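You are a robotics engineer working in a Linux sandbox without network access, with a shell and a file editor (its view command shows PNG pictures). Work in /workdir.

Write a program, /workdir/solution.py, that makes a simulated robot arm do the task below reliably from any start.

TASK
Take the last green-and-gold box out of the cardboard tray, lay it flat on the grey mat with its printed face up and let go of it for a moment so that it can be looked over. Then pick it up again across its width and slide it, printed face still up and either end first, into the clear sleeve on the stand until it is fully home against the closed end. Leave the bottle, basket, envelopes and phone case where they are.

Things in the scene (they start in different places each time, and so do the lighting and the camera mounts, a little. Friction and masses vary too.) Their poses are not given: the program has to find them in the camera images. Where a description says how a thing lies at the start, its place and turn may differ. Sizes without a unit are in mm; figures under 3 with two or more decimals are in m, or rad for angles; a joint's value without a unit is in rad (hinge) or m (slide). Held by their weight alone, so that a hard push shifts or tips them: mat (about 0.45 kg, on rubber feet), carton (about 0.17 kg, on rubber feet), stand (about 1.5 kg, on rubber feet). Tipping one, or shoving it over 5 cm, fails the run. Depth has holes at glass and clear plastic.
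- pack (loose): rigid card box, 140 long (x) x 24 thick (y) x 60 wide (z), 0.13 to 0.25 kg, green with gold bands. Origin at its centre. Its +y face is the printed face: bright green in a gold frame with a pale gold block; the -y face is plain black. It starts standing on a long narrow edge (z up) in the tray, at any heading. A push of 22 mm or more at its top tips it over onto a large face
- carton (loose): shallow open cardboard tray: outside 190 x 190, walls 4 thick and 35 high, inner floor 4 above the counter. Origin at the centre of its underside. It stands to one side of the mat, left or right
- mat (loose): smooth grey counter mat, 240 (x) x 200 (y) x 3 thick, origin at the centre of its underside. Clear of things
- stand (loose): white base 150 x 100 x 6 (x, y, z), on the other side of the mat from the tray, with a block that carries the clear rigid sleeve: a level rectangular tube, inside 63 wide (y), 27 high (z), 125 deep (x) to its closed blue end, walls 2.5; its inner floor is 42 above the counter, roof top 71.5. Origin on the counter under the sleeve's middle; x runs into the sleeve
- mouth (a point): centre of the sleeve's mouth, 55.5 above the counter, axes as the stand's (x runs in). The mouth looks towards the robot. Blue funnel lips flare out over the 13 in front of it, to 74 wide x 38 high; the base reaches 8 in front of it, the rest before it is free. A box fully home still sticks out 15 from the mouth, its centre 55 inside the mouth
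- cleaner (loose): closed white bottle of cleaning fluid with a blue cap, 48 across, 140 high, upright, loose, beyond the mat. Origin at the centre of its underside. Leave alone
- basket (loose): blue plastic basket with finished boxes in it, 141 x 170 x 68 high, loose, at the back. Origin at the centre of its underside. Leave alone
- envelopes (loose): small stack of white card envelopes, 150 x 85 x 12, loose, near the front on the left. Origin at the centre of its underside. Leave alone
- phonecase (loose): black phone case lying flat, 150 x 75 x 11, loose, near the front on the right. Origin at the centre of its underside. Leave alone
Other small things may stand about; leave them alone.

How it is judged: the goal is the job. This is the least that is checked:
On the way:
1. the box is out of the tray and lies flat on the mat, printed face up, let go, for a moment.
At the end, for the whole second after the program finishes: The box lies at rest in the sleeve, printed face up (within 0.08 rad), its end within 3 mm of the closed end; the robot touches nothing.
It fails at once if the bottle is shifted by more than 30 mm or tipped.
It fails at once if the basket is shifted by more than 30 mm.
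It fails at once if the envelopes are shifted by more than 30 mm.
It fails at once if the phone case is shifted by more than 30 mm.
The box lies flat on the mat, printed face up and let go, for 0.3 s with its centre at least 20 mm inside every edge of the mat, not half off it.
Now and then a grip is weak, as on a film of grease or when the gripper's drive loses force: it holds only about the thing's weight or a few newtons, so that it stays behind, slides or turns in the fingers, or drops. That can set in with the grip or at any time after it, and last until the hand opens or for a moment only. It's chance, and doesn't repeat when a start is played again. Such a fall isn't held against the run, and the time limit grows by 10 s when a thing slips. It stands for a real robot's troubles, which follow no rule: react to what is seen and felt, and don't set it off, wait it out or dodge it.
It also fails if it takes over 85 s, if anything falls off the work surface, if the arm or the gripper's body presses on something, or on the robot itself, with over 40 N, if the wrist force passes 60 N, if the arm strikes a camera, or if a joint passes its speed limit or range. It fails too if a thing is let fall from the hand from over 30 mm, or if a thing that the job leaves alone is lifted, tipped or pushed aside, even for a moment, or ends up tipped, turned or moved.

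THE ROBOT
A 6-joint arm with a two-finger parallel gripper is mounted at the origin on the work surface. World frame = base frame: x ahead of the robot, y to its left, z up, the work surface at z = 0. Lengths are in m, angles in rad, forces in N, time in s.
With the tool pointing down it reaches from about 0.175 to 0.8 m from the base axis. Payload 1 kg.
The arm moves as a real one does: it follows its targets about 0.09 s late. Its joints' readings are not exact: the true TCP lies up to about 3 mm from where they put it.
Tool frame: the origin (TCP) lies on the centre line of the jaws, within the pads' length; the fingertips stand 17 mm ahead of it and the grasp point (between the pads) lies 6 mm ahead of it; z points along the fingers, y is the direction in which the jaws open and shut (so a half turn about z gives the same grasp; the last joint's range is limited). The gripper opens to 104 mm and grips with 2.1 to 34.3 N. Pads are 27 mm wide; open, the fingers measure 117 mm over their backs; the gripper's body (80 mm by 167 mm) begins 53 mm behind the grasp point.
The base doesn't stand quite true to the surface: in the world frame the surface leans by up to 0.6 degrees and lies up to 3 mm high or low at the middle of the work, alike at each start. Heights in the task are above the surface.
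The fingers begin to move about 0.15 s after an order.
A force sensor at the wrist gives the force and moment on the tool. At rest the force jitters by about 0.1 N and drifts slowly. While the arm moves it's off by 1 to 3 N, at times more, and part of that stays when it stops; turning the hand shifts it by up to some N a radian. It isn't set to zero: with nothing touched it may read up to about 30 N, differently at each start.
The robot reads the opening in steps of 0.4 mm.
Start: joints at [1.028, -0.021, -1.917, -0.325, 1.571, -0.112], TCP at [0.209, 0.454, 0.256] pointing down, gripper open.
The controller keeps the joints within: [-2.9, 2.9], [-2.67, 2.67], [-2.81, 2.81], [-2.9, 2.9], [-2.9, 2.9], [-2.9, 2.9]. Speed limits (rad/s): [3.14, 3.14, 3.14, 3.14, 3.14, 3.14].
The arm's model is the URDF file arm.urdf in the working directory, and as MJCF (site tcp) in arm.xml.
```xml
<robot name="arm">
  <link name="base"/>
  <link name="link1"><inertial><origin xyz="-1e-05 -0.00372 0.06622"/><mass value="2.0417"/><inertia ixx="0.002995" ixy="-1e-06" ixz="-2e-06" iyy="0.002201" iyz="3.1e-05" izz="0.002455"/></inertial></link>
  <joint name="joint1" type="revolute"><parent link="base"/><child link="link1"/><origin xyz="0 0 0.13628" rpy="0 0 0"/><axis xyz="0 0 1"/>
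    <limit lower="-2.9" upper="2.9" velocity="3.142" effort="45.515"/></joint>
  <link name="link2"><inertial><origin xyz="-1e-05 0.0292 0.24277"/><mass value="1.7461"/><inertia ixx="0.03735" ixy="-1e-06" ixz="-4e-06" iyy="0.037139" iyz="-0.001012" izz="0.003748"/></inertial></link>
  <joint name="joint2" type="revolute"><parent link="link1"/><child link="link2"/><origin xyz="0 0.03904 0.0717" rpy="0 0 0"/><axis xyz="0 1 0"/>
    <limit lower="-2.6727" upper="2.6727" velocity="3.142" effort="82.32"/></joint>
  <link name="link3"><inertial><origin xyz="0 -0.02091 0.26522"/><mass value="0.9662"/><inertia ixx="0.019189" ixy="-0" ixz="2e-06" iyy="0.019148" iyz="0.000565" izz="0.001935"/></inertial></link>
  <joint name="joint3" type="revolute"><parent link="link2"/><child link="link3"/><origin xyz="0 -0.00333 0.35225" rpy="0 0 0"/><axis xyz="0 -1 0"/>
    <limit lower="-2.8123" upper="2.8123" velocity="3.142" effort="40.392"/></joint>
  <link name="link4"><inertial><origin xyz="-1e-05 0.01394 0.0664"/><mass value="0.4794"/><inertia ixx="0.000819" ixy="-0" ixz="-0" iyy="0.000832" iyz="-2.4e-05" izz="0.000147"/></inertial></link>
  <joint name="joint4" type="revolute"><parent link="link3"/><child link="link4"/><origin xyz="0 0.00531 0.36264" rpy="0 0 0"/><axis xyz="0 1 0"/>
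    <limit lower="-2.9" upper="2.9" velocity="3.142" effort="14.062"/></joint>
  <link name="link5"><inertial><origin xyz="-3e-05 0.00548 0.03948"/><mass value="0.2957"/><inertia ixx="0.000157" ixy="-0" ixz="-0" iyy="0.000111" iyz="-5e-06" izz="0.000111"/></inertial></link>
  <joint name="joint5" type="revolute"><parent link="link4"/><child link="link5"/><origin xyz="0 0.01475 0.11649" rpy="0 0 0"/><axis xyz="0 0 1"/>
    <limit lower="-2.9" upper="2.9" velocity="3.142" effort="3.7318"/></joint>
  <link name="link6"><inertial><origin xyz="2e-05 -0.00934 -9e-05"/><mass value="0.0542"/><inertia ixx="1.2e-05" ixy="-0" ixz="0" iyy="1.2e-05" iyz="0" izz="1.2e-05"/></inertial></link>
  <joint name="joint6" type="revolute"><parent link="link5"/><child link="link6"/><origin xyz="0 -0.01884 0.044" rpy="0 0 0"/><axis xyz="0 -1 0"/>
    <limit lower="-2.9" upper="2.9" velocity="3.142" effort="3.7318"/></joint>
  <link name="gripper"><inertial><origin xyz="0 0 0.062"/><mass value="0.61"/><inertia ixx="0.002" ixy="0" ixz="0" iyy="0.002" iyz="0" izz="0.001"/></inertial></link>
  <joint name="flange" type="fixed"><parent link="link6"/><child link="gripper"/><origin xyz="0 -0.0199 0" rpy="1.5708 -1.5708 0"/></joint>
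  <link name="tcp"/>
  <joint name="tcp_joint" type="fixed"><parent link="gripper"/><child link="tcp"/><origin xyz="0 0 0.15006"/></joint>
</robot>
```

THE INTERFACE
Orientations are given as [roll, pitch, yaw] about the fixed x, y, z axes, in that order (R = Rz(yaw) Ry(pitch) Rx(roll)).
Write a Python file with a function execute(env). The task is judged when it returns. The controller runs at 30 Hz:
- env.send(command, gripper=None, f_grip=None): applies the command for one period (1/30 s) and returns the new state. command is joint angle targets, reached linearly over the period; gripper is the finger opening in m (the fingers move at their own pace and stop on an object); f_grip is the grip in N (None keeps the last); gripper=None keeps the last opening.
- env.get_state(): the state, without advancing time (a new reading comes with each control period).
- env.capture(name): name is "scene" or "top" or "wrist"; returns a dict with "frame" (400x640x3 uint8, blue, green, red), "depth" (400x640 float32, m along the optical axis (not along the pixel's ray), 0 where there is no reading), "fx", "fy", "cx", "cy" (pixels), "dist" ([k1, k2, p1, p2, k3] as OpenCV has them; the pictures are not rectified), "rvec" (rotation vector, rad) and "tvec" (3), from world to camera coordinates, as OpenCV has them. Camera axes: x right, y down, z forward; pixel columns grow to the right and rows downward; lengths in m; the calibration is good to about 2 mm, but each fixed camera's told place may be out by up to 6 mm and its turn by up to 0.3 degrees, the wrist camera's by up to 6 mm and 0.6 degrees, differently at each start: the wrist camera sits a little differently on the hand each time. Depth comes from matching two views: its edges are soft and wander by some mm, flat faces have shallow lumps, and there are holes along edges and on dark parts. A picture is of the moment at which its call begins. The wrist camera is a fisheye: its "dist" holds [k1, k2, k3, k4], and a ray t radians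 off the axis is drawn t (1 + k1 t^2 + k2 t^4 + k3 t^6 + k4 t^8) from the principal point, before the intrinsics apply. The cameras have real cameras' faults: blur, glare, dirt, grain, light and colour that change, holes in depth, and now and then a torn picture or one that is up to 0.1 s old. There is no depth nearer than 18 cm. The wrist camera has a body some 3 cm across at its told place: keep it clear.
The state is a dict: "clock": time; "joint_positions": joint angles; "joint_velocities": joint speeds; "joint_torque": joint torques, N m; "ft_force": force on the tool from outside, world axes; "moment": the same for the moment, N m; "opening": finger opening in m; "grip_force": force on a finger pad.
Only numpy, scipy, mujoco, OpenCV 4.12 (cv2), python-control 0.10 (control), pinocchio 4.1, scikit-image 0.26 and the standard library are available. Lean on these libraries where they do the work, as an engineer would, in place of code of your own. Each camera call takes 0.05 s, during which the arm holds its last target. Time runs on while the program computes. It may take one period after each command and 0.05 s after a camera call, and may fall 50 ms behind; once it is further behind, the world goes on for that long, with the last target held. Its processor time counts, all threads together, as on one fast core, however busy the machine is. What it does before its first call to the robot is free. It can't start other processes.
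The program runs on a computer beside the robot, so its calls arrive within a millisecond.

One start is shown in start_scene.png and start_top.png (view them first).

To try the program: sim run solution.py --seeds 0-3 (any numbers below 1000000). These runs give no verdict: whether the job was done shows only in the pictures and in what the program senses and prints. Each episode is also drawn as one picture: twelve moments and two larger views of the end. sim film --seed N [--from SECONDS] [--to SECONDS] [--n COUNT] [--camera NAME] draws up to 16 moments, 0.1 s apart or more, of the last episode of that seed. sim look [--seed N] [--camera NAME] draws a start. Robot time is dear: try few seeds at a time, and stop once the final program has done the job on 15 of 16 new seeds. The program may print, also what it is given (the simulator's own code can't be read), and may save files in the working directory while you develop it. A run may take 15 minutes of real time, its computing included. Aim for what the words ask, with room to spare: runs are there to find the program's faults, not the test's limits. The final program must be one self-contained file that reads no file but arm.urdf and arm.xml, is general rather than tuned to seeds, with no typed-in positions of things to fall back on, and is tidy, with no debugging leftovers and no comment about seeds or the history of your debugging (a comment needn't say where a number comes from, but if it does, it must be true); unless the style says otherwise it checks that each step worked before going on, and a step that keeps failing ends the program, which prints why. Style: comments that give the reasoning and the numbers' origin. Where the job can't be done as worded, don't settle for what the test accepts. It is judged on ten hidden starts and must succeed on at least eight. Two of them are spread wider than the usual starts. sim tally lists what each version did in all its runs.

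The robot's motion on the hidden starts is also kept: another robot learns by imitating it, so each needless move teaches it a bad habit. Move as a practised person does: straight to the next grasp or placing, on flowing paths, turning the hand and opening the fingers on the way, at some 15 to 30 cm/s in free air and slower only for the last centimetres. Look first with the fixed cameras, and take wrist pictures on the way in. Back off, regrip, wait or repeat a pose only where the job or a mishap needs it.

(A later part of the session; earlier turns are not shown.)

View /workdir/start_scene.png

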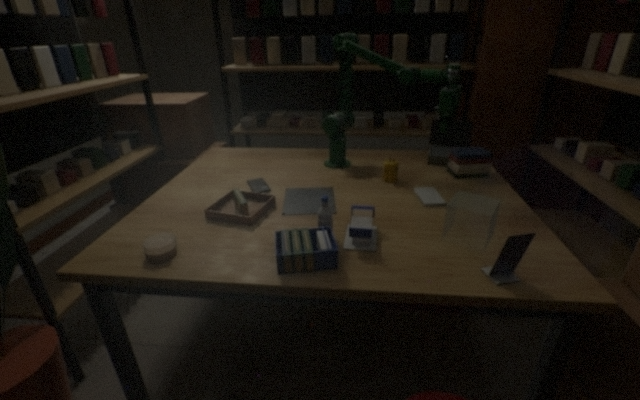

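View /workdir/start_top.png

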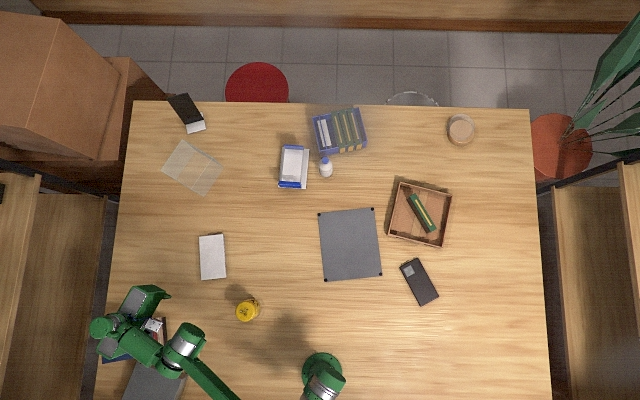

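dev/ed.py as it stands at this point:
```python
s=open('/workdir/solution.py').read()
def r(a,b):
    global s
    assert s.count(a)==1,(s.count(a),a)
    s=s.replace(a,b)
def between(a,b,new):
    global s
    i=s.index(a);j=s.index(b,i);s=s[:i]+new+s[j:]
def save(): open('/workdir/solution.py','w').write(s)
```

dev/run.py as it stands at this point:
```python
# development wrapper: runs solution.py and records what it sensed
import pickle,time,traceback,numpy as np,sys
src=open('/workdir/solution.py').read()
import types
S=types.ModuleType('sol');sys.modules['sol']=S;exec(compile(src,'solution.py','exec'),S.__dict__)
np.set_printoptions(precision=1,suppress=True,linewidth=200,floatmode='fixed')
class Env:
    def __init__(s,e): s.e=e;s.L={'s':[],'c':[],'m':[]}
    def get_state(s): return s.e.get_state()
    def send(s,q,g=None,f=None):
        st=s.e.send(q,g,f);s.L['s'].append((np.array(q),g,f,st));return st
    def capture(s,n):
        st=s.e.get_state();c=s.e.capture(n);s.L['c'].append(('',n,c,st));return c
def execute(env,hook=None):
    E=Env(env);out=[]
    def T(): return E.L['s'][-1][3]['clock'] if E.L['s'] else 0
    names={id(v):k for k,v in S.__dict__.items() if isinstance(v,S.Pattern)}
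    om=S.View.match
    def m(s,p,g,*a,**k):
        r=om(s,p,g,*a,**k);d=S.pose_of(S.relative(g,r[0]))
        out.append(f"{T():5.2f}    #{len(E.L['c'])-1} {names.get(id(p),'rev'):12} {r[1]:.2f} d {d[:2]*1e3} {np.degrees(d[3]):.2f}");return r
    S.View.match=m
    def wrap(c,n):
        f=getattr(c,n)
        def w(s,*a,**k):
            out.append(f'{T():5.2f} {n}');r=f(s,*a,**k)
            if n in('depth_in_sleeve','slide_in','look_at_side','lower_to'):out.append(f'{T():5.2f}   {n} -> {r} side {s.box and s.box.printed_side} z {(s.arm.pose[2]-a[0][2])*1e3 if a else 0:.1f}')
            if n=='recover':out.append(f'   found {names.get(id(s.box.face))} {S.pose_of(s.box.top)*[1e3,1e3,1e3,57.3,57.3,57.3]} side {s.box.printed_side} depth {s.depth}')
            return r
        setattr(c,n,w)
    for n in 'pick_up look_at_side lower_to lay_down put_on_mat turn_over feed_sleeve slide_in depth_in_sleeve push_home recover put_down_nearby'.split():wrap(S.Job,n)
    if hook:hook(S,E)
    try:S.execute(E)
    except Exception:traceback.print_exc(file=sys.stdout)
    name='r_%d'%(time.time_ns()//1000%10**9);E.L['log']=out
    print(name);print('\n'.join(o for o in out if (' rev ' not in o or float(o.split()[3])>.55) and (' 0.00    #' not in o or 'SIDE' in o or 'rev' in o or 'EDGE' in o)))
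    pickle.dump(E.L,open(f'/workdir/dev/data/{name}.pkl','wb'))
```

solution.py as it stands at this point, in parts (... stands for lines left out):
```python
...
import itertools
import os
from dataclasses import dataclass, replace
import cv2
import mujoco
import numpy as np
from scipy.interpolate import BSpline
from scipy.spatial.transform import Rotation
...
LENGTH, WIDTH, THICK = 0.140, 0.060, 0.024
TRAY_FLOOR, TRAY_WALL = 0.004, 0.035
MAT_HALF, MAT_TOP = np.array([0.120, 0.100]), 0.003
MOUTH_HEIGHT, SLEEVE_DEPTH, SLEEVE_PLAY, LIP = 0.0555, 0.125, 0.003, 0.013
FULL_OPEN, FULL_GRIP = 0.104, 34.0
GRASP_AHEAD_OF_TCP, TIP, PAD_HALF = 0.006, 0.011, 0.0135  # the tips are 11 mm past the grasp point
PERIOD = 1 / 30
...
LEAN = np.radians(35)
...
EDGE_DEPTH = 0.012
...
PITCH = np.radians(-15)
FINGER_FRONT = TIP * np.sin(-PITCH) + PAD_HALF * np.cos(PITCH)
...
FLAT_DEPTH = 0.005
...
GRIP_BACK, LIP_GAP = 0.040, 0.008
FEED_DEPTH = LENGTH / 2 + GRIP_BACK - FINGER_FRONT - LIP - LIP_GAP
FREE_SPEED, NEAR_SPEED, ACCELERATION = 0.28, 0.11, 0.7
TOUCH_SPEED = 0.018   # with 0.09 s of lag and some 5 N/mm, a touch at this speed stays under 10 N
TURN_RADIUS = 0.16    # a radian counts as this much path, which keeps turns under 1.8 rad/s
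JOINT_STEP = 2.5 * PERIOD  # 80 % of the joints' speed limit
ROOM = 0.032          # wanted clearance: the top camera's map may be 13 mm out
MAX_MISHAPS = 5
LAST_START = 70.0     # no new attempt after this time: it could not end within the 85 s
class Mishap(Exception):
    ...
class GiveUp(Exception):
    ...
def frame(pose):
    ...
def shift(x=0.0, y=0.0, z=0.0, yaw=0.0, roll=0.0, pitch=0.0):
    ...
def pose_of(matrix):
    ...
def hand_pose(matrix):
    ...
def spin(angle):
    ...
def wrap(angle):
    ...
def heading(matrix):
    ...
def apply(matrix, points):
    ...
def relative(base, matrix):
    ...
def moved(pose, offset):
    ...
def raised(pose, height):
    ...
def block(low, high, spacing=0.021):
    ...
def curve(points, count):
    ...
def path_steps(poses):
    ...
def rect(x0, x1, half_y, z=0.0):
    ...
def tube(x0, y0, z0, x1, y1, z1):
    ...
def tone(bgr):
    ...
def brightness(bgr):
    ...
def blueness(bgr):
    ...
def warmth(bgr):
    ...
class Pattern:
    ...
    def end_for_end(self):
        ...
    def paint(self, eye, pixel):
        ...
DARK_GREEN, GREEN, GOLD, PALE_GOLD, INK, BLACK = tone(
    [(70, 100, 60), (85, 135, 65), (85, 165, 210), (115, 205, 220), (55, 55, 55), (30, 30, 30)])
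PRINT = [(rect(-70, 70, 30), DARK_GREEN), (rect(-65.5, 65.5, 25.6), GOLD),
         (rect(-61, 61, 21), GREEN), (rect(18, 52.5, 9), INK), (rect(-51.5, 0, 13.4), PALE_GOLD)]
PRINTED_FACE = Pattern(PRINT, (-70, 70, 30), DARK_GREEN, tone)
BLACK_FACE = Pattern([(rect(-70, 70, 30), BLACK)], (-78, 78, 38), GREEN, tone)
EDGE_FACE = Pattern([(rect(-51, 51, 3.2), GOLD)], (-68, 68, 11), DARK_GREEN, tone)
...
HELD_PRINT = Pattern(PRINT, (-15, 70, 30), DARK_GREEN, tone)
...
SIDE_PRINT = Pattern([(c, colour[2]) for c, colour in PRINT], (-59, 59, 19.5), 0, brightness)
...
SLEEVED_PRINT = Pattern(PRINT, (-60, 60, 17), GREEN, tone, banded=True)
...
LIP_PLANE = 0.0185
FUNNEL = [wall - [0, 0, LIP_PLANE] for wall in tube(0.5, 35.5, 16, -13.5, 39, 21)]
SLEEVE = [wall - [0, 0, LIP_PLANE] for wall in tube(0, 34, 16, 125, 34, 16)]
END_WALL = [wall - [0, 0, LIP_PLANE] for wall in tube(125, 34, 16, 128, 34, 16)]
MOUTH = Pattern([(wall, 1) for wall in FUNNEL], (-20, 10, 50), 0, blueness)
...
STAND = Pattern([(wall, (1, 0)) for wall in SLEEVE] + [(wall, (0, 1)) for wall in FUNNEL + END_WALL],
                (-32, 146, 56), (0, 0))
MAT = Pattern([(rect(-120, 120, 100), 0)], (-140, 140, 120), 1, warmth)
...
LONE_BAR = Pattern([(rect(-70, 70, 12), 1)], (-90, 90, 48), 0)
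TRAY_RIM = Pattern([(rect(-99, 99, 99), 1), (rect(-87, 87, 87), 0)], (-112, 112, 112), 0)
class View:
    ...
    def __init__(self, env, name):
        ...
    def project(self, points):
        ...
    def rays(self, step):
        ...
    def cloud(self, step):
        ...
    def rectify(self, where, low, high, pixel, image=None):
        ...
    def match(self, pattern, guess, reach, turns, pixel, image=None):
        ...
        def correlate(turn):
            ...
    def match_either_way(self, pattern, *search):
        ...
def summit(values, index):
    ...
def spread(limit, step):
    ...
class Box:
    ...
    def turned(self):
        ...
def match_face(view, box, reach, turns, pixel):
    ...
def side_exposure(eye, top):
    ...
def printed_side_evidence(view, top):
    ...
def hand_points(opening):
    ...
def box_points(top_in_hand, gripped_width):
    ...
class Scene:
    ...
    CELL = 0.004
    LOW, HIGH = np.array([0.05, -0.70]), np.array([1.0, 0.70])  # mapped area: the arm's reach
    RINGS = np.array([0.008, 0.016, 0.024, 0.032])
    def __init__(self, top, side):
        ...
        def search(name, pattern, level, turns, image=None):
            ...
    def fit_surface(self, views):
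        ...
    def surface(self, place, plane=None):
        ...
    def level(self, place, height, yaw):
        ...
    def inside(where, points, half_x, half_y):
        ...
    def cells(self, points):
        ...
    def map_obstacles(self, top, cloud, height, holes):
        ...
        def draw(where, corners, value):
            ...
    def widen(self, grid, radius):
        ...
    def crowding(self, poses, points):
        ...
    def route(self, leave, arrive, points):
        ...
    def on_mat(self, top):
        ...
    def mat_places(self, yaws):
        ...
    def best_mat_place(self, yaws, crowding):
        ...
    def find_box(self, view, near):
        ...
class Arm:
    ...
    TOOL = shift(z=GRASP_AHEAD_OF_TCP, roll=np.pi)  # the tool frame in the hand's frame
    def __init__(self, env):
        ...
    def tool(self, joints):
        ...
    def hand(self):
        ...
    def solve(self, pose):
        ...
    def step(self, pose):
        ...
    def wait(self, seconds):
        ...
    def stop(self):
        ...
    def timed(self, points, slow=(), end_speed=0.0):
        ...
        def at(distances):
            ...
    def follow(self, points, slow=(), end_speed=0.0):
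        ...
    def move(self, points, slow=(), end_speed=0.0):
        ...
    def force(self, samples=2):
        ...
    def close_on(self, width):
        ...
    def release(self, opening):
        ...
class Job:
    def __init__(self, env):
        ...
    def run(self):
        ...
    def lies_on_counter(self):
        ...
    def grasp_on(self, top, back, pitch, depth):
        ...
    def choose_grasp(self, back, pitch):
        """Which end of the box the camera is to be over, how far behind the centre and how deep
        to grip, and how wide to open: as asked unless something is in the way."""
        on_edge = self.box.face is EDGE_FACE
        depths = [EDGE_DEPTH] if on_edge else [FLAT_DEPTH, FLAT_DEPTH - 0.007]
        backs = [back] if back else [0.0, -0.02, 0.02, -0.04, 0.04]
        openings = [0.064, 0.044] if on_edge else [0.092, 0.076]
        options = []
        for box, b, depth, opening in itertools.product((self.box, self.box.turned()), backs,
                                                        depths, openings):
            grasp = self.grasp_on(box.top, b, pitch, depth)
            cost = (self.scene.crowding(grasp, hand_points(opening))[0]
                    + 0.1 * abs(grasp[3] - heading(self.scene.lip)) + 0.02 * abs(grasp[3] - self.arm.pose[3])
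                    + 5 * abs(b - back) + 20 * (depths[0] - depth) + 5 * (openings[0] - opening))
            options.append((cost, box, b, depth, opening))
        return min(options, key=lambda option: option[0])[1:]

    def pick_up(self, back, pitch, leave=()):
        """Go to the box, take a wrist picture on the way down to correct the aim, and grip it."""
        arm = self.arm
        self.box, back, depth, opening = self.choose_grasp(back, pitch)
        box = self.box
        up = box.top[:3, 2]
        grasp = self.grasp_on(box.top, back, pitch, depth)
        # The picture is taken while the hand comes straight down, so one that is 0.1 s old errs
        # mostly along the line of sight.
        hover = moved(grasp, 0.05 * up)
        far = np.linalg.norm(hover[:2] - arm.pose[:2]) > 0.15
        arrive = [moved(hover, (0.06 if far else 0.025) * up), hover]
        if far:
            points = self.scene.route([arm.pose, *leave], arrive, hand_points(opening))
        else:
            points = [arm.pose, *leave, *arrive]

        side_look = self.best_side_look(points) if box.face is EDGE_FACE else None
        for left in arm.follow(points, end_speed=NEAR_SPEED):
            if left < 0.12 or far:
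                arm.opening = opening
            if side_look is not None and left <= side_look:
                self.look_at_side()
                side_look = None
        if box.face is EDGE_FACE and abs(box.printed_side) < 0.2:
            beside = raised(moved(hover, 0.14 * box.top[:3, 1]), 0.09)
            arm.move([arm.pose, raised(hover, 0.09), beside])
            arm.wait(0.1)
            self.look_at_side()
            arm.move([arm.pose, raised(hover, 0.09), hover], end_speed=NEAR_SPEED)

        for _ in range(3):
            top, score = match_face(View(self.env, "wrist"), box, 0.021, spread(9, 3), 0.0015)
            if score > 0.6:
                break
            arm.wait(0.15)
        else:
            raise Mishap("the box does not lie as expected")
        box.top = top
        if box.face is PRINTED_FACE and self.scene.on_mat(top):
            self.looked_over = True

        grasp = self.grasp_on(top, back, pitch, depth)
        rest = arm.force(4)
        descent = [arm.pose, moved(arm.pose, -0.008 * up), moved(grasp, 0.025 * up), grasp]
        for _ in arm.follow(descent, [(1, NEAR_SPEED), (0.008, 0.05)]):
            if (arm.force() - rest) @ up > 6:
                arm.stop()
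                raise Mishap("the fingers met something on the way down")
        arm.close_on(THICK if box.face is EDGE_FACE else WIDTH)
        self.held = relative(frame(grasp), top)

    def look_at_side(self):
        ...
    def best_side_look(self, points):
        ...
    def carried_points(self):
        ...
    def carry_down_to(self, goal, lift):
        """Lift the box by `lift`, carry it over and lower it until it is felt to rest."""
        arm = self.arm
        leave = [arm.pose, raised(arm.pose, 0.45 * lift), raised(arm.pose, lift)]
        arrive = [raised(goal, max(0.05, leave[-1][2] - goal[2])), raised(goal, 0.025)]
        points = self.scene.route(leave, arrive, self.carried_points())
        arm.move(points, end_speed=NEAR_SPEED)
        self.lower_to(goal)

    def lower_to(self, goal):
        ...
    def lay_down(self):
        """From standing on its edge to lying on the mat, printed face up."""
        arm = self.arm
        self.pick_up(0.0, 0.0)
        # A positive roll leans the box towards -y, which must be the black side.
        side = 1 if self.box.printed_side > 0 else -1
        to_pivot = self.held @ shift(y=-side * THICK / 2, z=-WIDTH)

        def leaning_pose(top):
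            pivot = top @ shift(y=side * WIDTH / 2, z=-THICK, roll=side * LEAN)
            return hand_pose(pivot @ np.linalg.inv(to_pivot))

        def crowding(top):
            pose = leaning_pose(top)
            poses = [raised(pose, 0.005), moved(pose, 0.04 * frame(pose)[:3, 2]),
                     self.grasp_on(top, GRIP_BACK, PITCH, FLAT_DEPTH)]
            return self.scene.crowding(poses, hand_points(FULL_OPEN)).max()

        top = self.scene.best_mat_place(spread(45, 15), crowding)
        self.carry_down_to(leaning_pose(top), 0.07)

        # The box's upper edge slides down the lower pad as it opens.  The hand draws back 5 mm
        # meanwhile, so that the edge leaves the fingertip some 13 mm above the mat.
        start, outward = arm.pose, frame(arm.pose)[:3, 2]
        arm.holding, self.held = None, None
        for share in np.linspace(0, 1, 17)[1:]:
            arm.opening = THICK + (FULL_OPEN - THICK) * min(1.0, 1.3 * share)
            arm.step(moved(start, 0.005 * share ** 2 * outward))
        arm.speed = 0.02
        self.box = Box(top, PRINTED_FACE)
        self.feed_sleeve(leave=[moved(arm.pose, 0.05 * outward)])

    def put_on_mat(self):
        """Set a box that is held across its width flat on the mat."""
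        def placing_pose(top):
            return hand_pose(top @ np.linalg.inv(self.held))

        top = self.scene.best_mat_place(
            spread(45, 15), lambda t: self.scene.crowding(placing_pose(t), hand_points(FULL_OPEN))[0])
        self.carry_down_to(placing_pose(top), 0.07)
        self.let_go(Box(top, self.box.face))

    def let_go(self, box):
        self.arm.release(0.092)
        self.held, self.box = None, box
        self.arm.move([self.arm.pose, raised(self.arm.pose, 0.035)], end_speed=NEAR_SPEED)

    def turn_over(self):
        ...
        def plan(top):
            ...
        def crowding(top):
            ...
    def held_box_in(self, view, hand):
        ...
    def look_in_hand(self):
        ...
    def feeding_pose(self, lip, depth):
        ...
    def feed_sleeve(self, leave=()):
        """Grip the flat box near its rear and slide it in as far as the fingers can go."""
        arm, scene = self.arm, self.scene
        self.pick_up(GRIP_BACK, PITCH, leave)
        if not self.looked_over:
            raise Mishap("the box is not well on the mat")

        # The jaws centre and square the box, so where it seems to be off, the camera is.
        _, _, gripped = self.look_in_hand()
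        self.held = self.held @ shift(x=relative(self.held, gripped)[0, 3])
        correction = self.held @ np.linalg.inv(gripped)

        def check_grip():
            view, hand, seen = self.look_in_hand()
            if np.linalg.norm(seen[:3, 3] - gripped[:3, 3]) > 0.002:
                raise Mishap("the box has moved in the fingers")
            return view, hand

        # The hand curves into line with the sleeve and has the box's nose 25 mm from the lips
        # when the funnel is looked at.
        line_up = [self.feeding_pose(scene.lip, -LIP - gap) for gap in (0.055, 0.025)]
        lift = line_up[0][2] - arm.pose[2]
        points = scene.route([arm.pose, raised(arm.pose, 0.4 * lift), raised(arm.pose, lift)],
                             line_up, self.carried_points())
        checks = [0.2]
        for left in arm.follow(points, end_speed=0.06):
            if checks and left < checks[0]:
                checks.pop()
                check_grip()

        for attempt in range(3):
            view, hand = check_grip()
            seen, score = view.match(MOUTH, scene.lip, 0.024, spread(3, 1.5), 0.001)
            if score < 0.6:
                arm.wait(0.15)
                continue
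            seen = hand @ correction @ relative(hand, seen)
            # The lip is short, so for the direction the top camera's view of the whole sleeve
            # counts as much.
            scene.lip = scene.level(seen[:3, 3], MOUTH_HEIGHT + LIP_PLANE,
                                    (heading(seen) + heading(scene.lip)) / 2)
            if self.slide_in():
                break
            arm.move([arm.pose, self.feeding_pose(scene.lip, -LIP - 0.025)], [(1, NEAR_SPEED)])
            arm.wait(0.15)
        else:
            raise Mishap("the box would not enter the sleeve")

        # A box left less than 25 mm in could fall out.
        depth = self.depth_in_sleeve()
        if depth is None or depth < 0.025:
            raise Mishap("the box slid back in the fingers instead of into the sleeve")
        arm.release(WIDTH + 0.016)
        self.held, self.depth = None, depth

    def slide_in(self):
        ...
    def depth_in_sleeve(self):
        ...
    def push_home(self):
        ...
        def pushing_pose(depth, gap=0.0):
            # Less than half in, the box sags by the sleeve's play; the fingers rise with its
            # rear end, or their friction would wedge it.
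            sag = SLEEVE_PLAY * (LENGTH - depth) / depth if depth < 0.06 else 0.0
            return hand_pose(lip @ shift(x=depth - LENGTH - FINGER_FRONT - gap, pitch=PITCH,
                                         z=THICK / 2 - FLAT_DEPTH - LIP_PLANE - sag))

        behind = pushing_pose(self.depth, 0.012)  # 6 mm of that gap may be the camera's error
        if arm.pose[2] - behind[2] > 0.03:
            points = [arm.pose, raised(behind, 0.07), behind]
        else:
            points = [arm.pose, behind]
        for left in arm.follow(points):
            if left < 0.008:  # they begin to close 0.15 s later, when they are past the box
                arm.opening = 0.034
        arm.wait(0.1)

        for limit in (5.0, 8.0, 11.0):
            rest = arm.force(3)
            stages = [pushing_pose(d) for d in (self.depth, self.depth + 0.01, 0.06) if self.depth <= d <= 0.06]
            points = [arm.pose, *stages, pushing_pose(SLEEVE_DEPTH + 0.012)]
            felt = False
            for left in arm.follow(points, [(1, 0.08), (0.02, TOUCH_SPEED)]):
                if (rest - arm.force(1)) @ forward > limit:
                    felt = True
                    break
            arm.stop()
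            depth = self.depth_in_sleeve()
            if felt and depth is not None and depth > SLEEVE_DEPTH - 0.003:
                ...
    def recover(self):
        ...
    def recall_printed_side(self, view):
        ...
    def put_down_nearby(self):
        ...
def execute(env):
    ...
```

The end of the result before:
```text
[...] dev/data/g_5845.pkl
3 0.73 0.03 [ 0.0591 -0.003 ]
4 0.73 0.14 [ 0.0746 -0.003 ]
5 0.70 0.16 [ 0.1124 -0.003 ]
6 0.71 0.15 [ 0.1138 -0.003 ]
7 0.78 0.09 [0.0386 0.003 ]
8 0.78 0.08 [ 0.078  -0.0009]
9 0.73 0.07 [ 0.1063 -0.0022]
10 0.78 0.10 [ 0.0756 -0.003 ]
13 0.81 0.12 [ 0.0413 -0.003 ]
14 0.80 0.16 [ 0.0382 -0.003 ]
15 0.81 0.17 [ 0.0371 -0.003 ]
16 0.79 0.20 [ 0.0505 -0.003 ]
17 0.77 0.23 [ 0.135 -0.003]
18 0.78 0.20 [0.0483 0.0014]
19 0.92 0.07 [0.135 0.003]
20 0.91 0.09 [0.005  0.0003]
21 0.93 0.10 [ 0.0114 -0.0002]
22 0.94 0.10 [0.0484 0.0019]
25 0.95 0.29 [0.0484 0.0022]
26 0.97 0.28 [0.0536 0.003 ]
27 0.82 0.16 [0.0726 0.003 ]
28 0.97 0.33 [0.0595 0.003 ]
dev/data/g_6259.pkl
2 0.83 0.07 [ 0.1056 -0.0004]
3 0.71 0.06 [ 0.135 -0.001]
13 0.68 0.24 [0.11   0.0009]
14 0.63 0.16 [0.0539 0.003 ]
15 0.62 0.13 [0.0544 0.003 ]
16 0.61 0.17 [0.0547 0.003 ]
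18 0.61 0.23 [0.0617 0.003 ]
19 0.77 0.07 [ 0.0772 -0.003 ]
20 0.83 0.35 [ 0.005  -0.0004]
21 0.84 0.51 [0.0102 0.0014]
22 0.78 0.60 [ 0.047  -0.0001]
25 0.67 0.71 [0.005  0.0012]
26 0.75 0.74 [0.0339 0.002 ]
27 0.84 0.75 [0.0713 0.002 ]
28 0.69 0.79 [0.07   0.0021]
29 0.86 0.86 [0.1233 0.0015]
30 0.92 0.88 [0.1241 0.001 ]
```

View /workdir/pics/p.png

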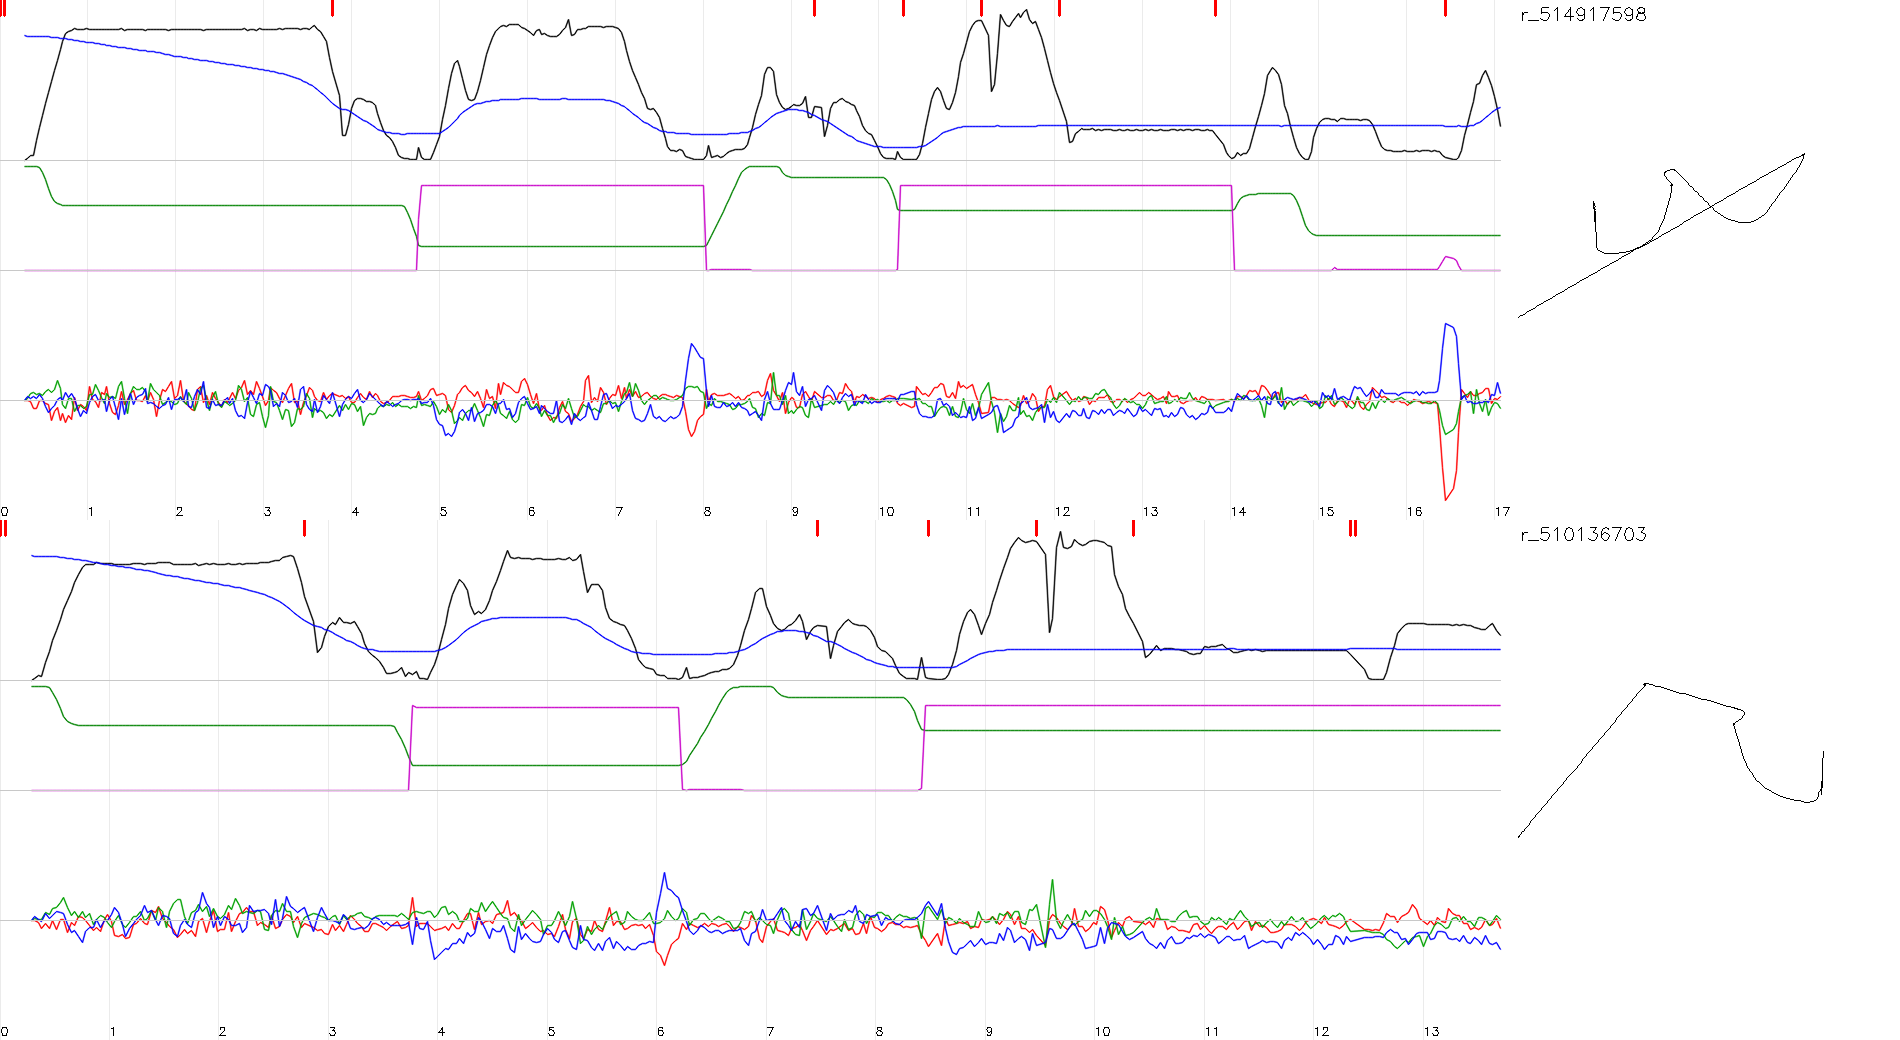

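```bash
cd /workdir; python - <<'E'
import sys;sys.path.insert(0,'dev');from ed import *
r("leave = [arm.pose, raised(arm.pose, 0.45 * lift), raised(arm.pose, lift)]","leave = [arm.pose, raised(arm.pose, lift)]")
between("        lift = line_up[0][2]","        for attempt in range(3):","""        start = arm.pose
        points = scene.route([start, raised(start, line_up[0][2] - start[2])], line_up,
                             self.carried_points())
        lifted = False
        for _ in arm.follow(points, end_speed=0.06):
            if not lifted and arm.pose[2] > start[2] + 0.025:  # a weak grip shows by now
                lifted = True
                check_grip()

""")
r("for attempt in range(3):","for _ in range(3):")
r("""        depth = self.depth_in_sleeve()
        if depth is None or depth < 0.025""","""        arm.wait(0.1)
        depth = self.depth_in_sleeve()
        if depth is None or depth < 0.025""")
r("""            if felt and depth is not None and depth > SLEEVE_DEPTH - 0.003:""","""            # The touch says that it has stopped, the picture (good to 3 mm) that it did not jam.
            if felt and depth is not None and depth > SLEEVE_DEPTH - 0.005:""")
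r("[0.092, 0.076]","[FULL_OPEN, 0.076]")
r("self.arm.release(0.092)","self.arm.release(FULL_OPEN)")
r("self.carry_down_to(leaning_pose(top), 0.07)","self.carry_down_to(leaning_pose(top), 0.075)")
r("self.carry_down_to(placing_pose(top), 0.07)","self.carry_down_to(placing_pose(top), 0.075)")
save()
E
sed -i "s/(' rev ' not in o or float(o.split()\[3\])>.55)/(' #' not in o or float(o.split()[3])>.45)/" dev/run.py
sim run dev/run.py --seeds 3-8
```

```text
seed 3: ran (19.98 s, 0.15 s of it while the program computed)
  peaks (forces smoothed over 0.04 s; joint_speed as a share of its limit): {'wrist_N': 11.64, 'joint_speed': 0.57}
  printed:
    4.0 s: the box slipped out of the fingers
    The box is home in the sleeve.
    r_626849019
     0.00    #1 EDGE_FACE    0.54 d [ 5.3 -0.6] -1.48
     0.00    #1 SIDE_PRINT   0.68 d [ 4.4 -0.6] -0.00
     0.00 lay_down
     0.00 pick_up
     2.65    #2 EDGE_FACE    0.95 d [-1.6  2.1] 0.10
     4.03 recover
     5.13    #3 EDGE_FACE    0.96 d [ 0.4 -0.4] 0.25
     5.13    #4 SIDE_PRINT   0.56 d [-18.7 -18.0] -0.00
       found EDGE_FACE [ 680.6  169.5   67.0 -133.8    0.0    0.0] side -0.9999961333925446 depth None
     5.13 lay_down
     5.13 pick_up
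     5.73    #5 EDGE_FACE    0.95 d [-1.4 -0.7] 0.16
     8.72 lower_to
     9.32   lower_to -> None side 0.9999961333925446 z -1.1
     9.85 feed_sleeve
     9.85 pick_up
    10.72    #6 PRINTED_FACE 0.90 d [ 1.8 -1.0] -0.21
    11.77    #7 HELD_PRINT   0.94 d [-0.5 -0.1] 0.13
    12.12    #8 HELD_PRINT   0.94 d [-0.0 -0.1] 0.13
    13.73    #9 HELD_PRINT   0.93 d [ 0.0 -0.2] 0.10
    13.73    #9 MOUTH        0.95 d [-3.1  3.1] 0.01
    13.73 slide_in
    15.62   slide_in -> True side 0.0 z 0.0
    15.72 depth_in_sleeve
    15.72    #10 MOUTH        0.92 d [ 0.5 -0.7] 0.00
    15.72    #10 SLEEVED_PRINT 0.71 d [3.1 0.7] 0.00
    15.72    #10 rev          0.49 d [-49.3   0.7] 0.00
    15.72   depth_in_sleeve -> 0.07305255679413679 side 0.0 z 0.0
    15.97 push_home
    18.07 depth_in_sleeve
    18.07    #11 MOUTH        0.86 d [ 0.3 -0.7] 0.00
    18.07    #11 SLEEVED_PRINT 0.92 d [55.3  0.9] 0.00
    18.07   depth_in_sleeve -> 0.12527564403414726 side 0.0 z 0.0
seed 4: ran (21.28 s, 0.17 s of it while the program computed)
  peaks (forces smoothed over 0.04 s; joint_speed as a share of its limit): {'wrist_N': 13.63, 'joint_speed': 0.7}
  printed:
    9.8 s: the box has moved in the fingers
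    The box is home in the sleeve.
    r_624753432
     0.00    #1 EDGE_FACE    0.67 d [2.2 2.1] 0.60
     0.00    #1 SIDE_PRINT   0.87 d [ 2.2 -4.1] -0.00
     0.00 lay_down
     0.00 pick_up
     3.90    #2 EDGE_FACE    0.90 d [6.9 0.9] 1.25
     6.65 lower_to
     7.02   lower_to -> None side 1.0 z 3.3
     7.55 feed_sleeve
     7.55 pick_up
     8.42    #3 PRINTED_FACE 0.78 d [0.5 0.5] 0.19
     9.47    #4 HELD_PRINT   0.82 d [-3.2 -0.6] 0.35
     9.82    #5 HELD_PRINT   0.66 d [-3.3 -1.0] -0.05
     9.82 recover
     9.97 put_down_nearby
     9.97 lower_to
    10.37   lower_to -> None side None z 7.0
    11.63    #6 rev          0.81 d [-1.1 -0.6] -0.83
       found PRINTED_FACE [430.0 -80.7  27.4 172.7   0.0   0.0] side 0.0 depth None
    11.63 feed_sleeve
    11.63 pick_up
    12.32    #7 PRINTED_FACE 0.79 d [ 1.0 -0.4] -0.29
    13.37    #8 HELD_PRINT   0.83 d [-2.6 -0.8] 0.07
    13.72    #9 HELD_PRINT   0.83 d [-0.0 -0.8] 0.05
    14.87    #10 HELD_PRINT   0.78 d [-0.1 -0.7] 0.22
    14.87    #10 MOUTH        0.90 d [2.9 0.4] 1.29
    14.87 slide_in
    16.85   slide_in -> True side -0.0 z 0.0
    16.95 depth_in_sleeve
    16.95    #11 MOUTH        0.82 d [ 3.6 -2.3] 0.00
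    16.95    #11 SLEEVED_PRINT 0.70 d [2.3 0.9] 0.00
    16.95    #11 rev          0.58 d [-48.7   1.0] 0.00
    16.95   depth_in_sleeve -> 0.07226182019710542 side -0.0 z 0.0
    17.20 push_home
    19.37 depth_in_sleeve
    19.37    #12 MOUTH        0.79 d [ 3.8 -2.1] 0.00
    19.37    #12 SLEEVED_PRINT 0.88 d [53.4  1.7] 0.00
    19.37   depth_in_sleeve -> 0.12335127684473993 side -0.0 z 0.0
seed 5: ran (22.33 s, 0.15 s of it while the program computed)
  peaks (forces smoothed over 0.04 s; joint_speed as a share of its limit): {'wrist_N': 9.39, 'joint_speed': 0.64}
  printed:
    9.7 s: the box has turned in the fingers
    The box is home in the sleeve.
    r_624821215
     0.00    #1 EDGE_FACE    0.71 d [5.2 5.1] 2.04
     0.00    #1 rev          0.58 d [ 3.5 -6.2] 0.00
     0.00    #1 rev          0.79 d [-4.5 -0.4] 0.00
     0.00 lay_down
     0.00 pick_up
     2.58    #2 EDGE_FACE    0.85 d [ 6.5 -3.0] 0.14
     5.57 lower_to
     6.13   lower_to -> None side -0.8402823734283449 z -0.4
     6.67 feed_sleeve
     6.67 pick_up
     7.53    #3 rev          0.77 d [-0.6 -2.3] -0.00
     8.58    #4 rev          0.86 d [-2.1 -1.8] -0.09
     8.93    #5 rev          0.86 d [-0.0 -1.9] -0.06
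     9.72 recover
     9.92 put_down_nearby
    10.78 lower_to
    12.02   lower_to -> None side None z 1.3
    13.32 depth_in_sleeve
    13.32    #8 MOUTH        0.96 d [ 3.5 -3.0] 0.00
    13.32    #9 MOUTH        0.96 d [ 3.5 -2.9] 0.00
    13.32   depth_in_sleeve -> None side None z 0.0
    13.32    #10 PRINTED_FACE 0.86 d [ 1.7 -0.3] 0.52
       found PRINTED_FACE [ 483.3 -174.7   25.3  169.7    0.0    0.0] side 0.0 depth None
    13.32 feed_sleeve
    13.32 pick_up
    14.07    #11 rev          0.83 d [ 0.3 -0.1] 0.08
    15.12    #12 rev          0.87 d [-1.3 -1.7] 0.25
    15.43    #13 rev          0.86 d [-0.1 -1.7] 0.18
    16.05    #14 rev          0.86 d [-0.1 -1.7] 0.19
    16.05    #14 MOUTH        0.92 d [ 3.7 -3.4] -0.61
    16.05 slide_in
    18.07   slide_in -> True side -0.0 z 0.0
    18.17 depth_in_sleeve
    18.17    #15 MOUTH        0.89 d [ 3.5 -1.8] -0.00
    18.17    #15 SLEEVED_PRINT 0.69 d [51.7  0.3] -0.00
    18.17    #15 rev          0.89 d [ 1.0 -0.0] -0.00
    18.17   depth_in_sleeve -> 0.07102121151983737 side -0.0 z 0.0
    18.42 push_home
    20.42 depth_in_sleeve
    20.42    #16 MOUTH        0.83 d [ 3.3 -1.8] -0.00
    20.42    #16 rev          0.89 d [53.2  0.1] -0.00
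    20.42   depth_in_sleeve -> 0.12323688471317289 side -0.0 z 0.0
seed 6: ran (26.07 s, 0.16 s of it while the program computed)
  peaks (forces smoothed over 0.04 s; joint_speed as a share of its limit): {'wrist_N': 11.75, 'joint_speed': 0.59}
  printed:
    11.1 s: the box has turned in the fingers
    The box is home in the sleeve.
    r_628152131
     0.00    #1 EDGE_FACE    0.65 d [ 1.9 -1.1] 0.16
     0.00 lay_down
     0.00 pick_up
     3.29    #2 EDGE_FACE    0.85 d [-3.2 -1.2] 0.32
     5.97 lower_to
     6.51   lower_to -> None side -0.8 z 0.7
     7.04 feed_sleeve
     7.04 pick_up
     7.91    #3 rev          0.88 d [ 2.4 -0.8] 0.20
     8.96    #4 rev          0.88 d [ 1.4 -1.4] 0.41
     9.31    #5 rev          0.88 d [-0.1 -1.4] 0.43
    11.06    #6 rev          0.59 d [-7.8 -2.7] 2.00
    11.06    #7 rev          0.57 d [-7.7 -2.7] 2.00
    11.06 recover
    11.26 put_down_nearby
    13.79 lower_to
    14.96   lower_to -> None side None z 2.6
    16.26    #8 PRINTED_FACE 0.89 d [ 5.6 -2.2] 0.50
       found PRINTED_FACE [582.7 125.1  28.7 176.6   0.0   0.0] side 0.0 depth None
    16.26 feed_sleeve
    16.26 pick_up
    16.91    #9 rev          0.88 d [ 0.3 -0.1] 0.22
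    17.96    #10 rev          0.88 d [ 1.5 -1.3] 0.48
    18.31    #11 rev          0.88 d [ 0.0 -1.3] 0.48
    19.89    #12 rev          0.87 d [ 0.1 -1.3] 0.43
    19.89    #12 MOUTH        0.96 d [6.0 1.2] 0.27
    19.89 slide_in
    21.94   slide_in -> True side -0.0 z 0.0
    22.04 depth_in_sleeve
    22.04    #13 MOUTH        0.93 d [-4.4 -3.0] 0.00
    22.04    #13 SLEEVED_PRINT 0.59 d [60.0  0.8] 0.00
    22.04    #13 rev          0.72 d [6.2 0.5] 0.00
    22.04   depth_in_sleeve -> 0.07622011631727217 side -0.0 z 0.0
    22.29 push_home
    24.16 depth_in_sleeve
    24.16    #14 MOUTH        0.89 d [-4.4 -3.0] 0.00
    24.16    #14 rev          0.78 d [57.0  1.7] 0.00
    24.16   depth_in_sleeve -> 0.12702066170610493 side -0.0 z 0.0
seed 7: ran (16.05 s, 0.13 s of it while the program computed)
  peaks (forces smoothed over 0.04 s; joint_speed as a share of its limit): {'wrist_N': 8.76, 'joint_speed': 0.7}
  printed:
    The box is home in the sleeve.
    r_644945410
     0.00    #1 EDGE_FACE    0.66 d [ 2.8 -4.0] 1.93
     0.00    #1 SIDE_PRINT   0.80 d [3.3 4.7] -0.00
     0.00 lay_down
     0.00 pick_up
     2.17    #2 EDGE_FACE    0.90 d [-1.1 -0.4] 0.61
     5.05 lower_to
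     5.58   lower_to -> None side 0.8 z 0.3
     6.12 feed_sleeve
     6.12 pick_up
     6.98    #3 PRINTED_FACE 0.91 d [1.8 2.0] -0.03
     8.03    #4 HELD_PRINT   0.92 d [-0.4  1.3] -0.11
     8.38    #5 HELD_PRINT   0.92 d [-0.0  1.3] -0.12
     9.67    #6 HELD_PRINT   0.92 d [-0.0  1.3] -0.16
     9.67    #6 MOUTH        0.96 d [-1.9  3.5] 0.17
     9.67 slide_in
    11.58   slide_in -> True side 0.0 z 0.0
    11.68 depth_in_sleeve
    11.68    #7 MOUTH        0.87 d [ 0.4 -0.3] -0.00
    11.68    #7 SLEEVED_PRINT 0.77 d [3.4 2.0] -0.00
    11.68    #7 rev          0.56 d [-48.3   2.1] -0.00
    11.68   depth_in_sleeve -> 0.07338365831971172 side 0.0 z 0.0
    11.93 push_home
    14.13 depth_in_sleeve
    14.13    #8 MOUTH        0.82 d [ 0.5 -0.7] -0.00
    14.13    #8 SLEEVED_PRINT 0.86 d [55.5 -0.2] -0.00
    14.13    #8 rev          0.49 d [ 4.4 -0.3] -0.00
    14.13   depth_in_sleeve -> 0.12547894397377968 side 0.0 z 0.0
seed 8: ran (16.85 s, 0.13 s of it while the program computed)
  peaks (forces smoothed over 0.04 s; joint_speed as a share of its limit): {'wrist_N': 9.52, 'joint_speed': 0.6}
  printed:
    The box is home in the sleeve.
    r_648946519
     0.00    #1 EDGE_FACE    0.65 d [-2.1 -2.2] -1.44
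     0.00    #1 rev          0.93 d [ 2.9 -3.5] -0.00
     0.00 lay_down
     0.00 pick_up
     3.23    #2 EDGE_FACE    0.85 d [-1.8  4.0] 0.46
     6.12 lower_to
     6.65   lower_to -> None side -1.1447384639755036 z 0.7
     7.18 feed_sleeve
     7.18 pick_up
     8.05    #3 rev          0.90 d [3.1 1.9] -0.01
     9.10    #4 rev          0.91 d [0.2 1.5] -0.50
     9.45    #5 rev          0.90 d [0.0 1.5] -0.47
    10.67    #6 rev          0.93 d [-0.0  1.6] -0.50
    10.67    #6 MOUTH        0.93 d [-1.4  1.8] 1.38
    10.67 slide_in
    12.58   slide_in -> True side 0.0 z 0.0
    12.68 depth_in_sleeve
    12.68    #7 MOUTH        0.93 d [-2.6  0.1] -0.00
    12.68    #7 SLEEVED_PRINT 0.68 d [56.6  1.0] -0.00
    12.68    #7 rev          0.91 d [4.0 1.2] -0.00
    12.68   depth_in_sleeve -> 0.07397814478538936 side 0.0 z 0.0
    12.93 push_home
    14.93 depth_in_sleeve
    14.93    #8 MOUTH        0.89 d [-2.4  0.1] -0.00
    14.93    #8 rev          0.89 d [55.9  1.4] -0.00
    14.93   depth_in_sleeve -> 0.12592489609867336 side 0.0 z 0.0
seed 3 drawn, picture: /workdir/pics/film_18_3.png
seed 4 drawn, picture: /workdir/pics/film_18_4.png
seed 5 drawn, picture: /workdir/pics/film_18_5.png
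seed 6 drawn, picture: /workdir/pics/film_18_6.png
seed 7 drawn, picture: /workdir/pics/film_18_7.png
seed 8 drawn, picture: /workdir/pics/film_18_8.png
6 run
```

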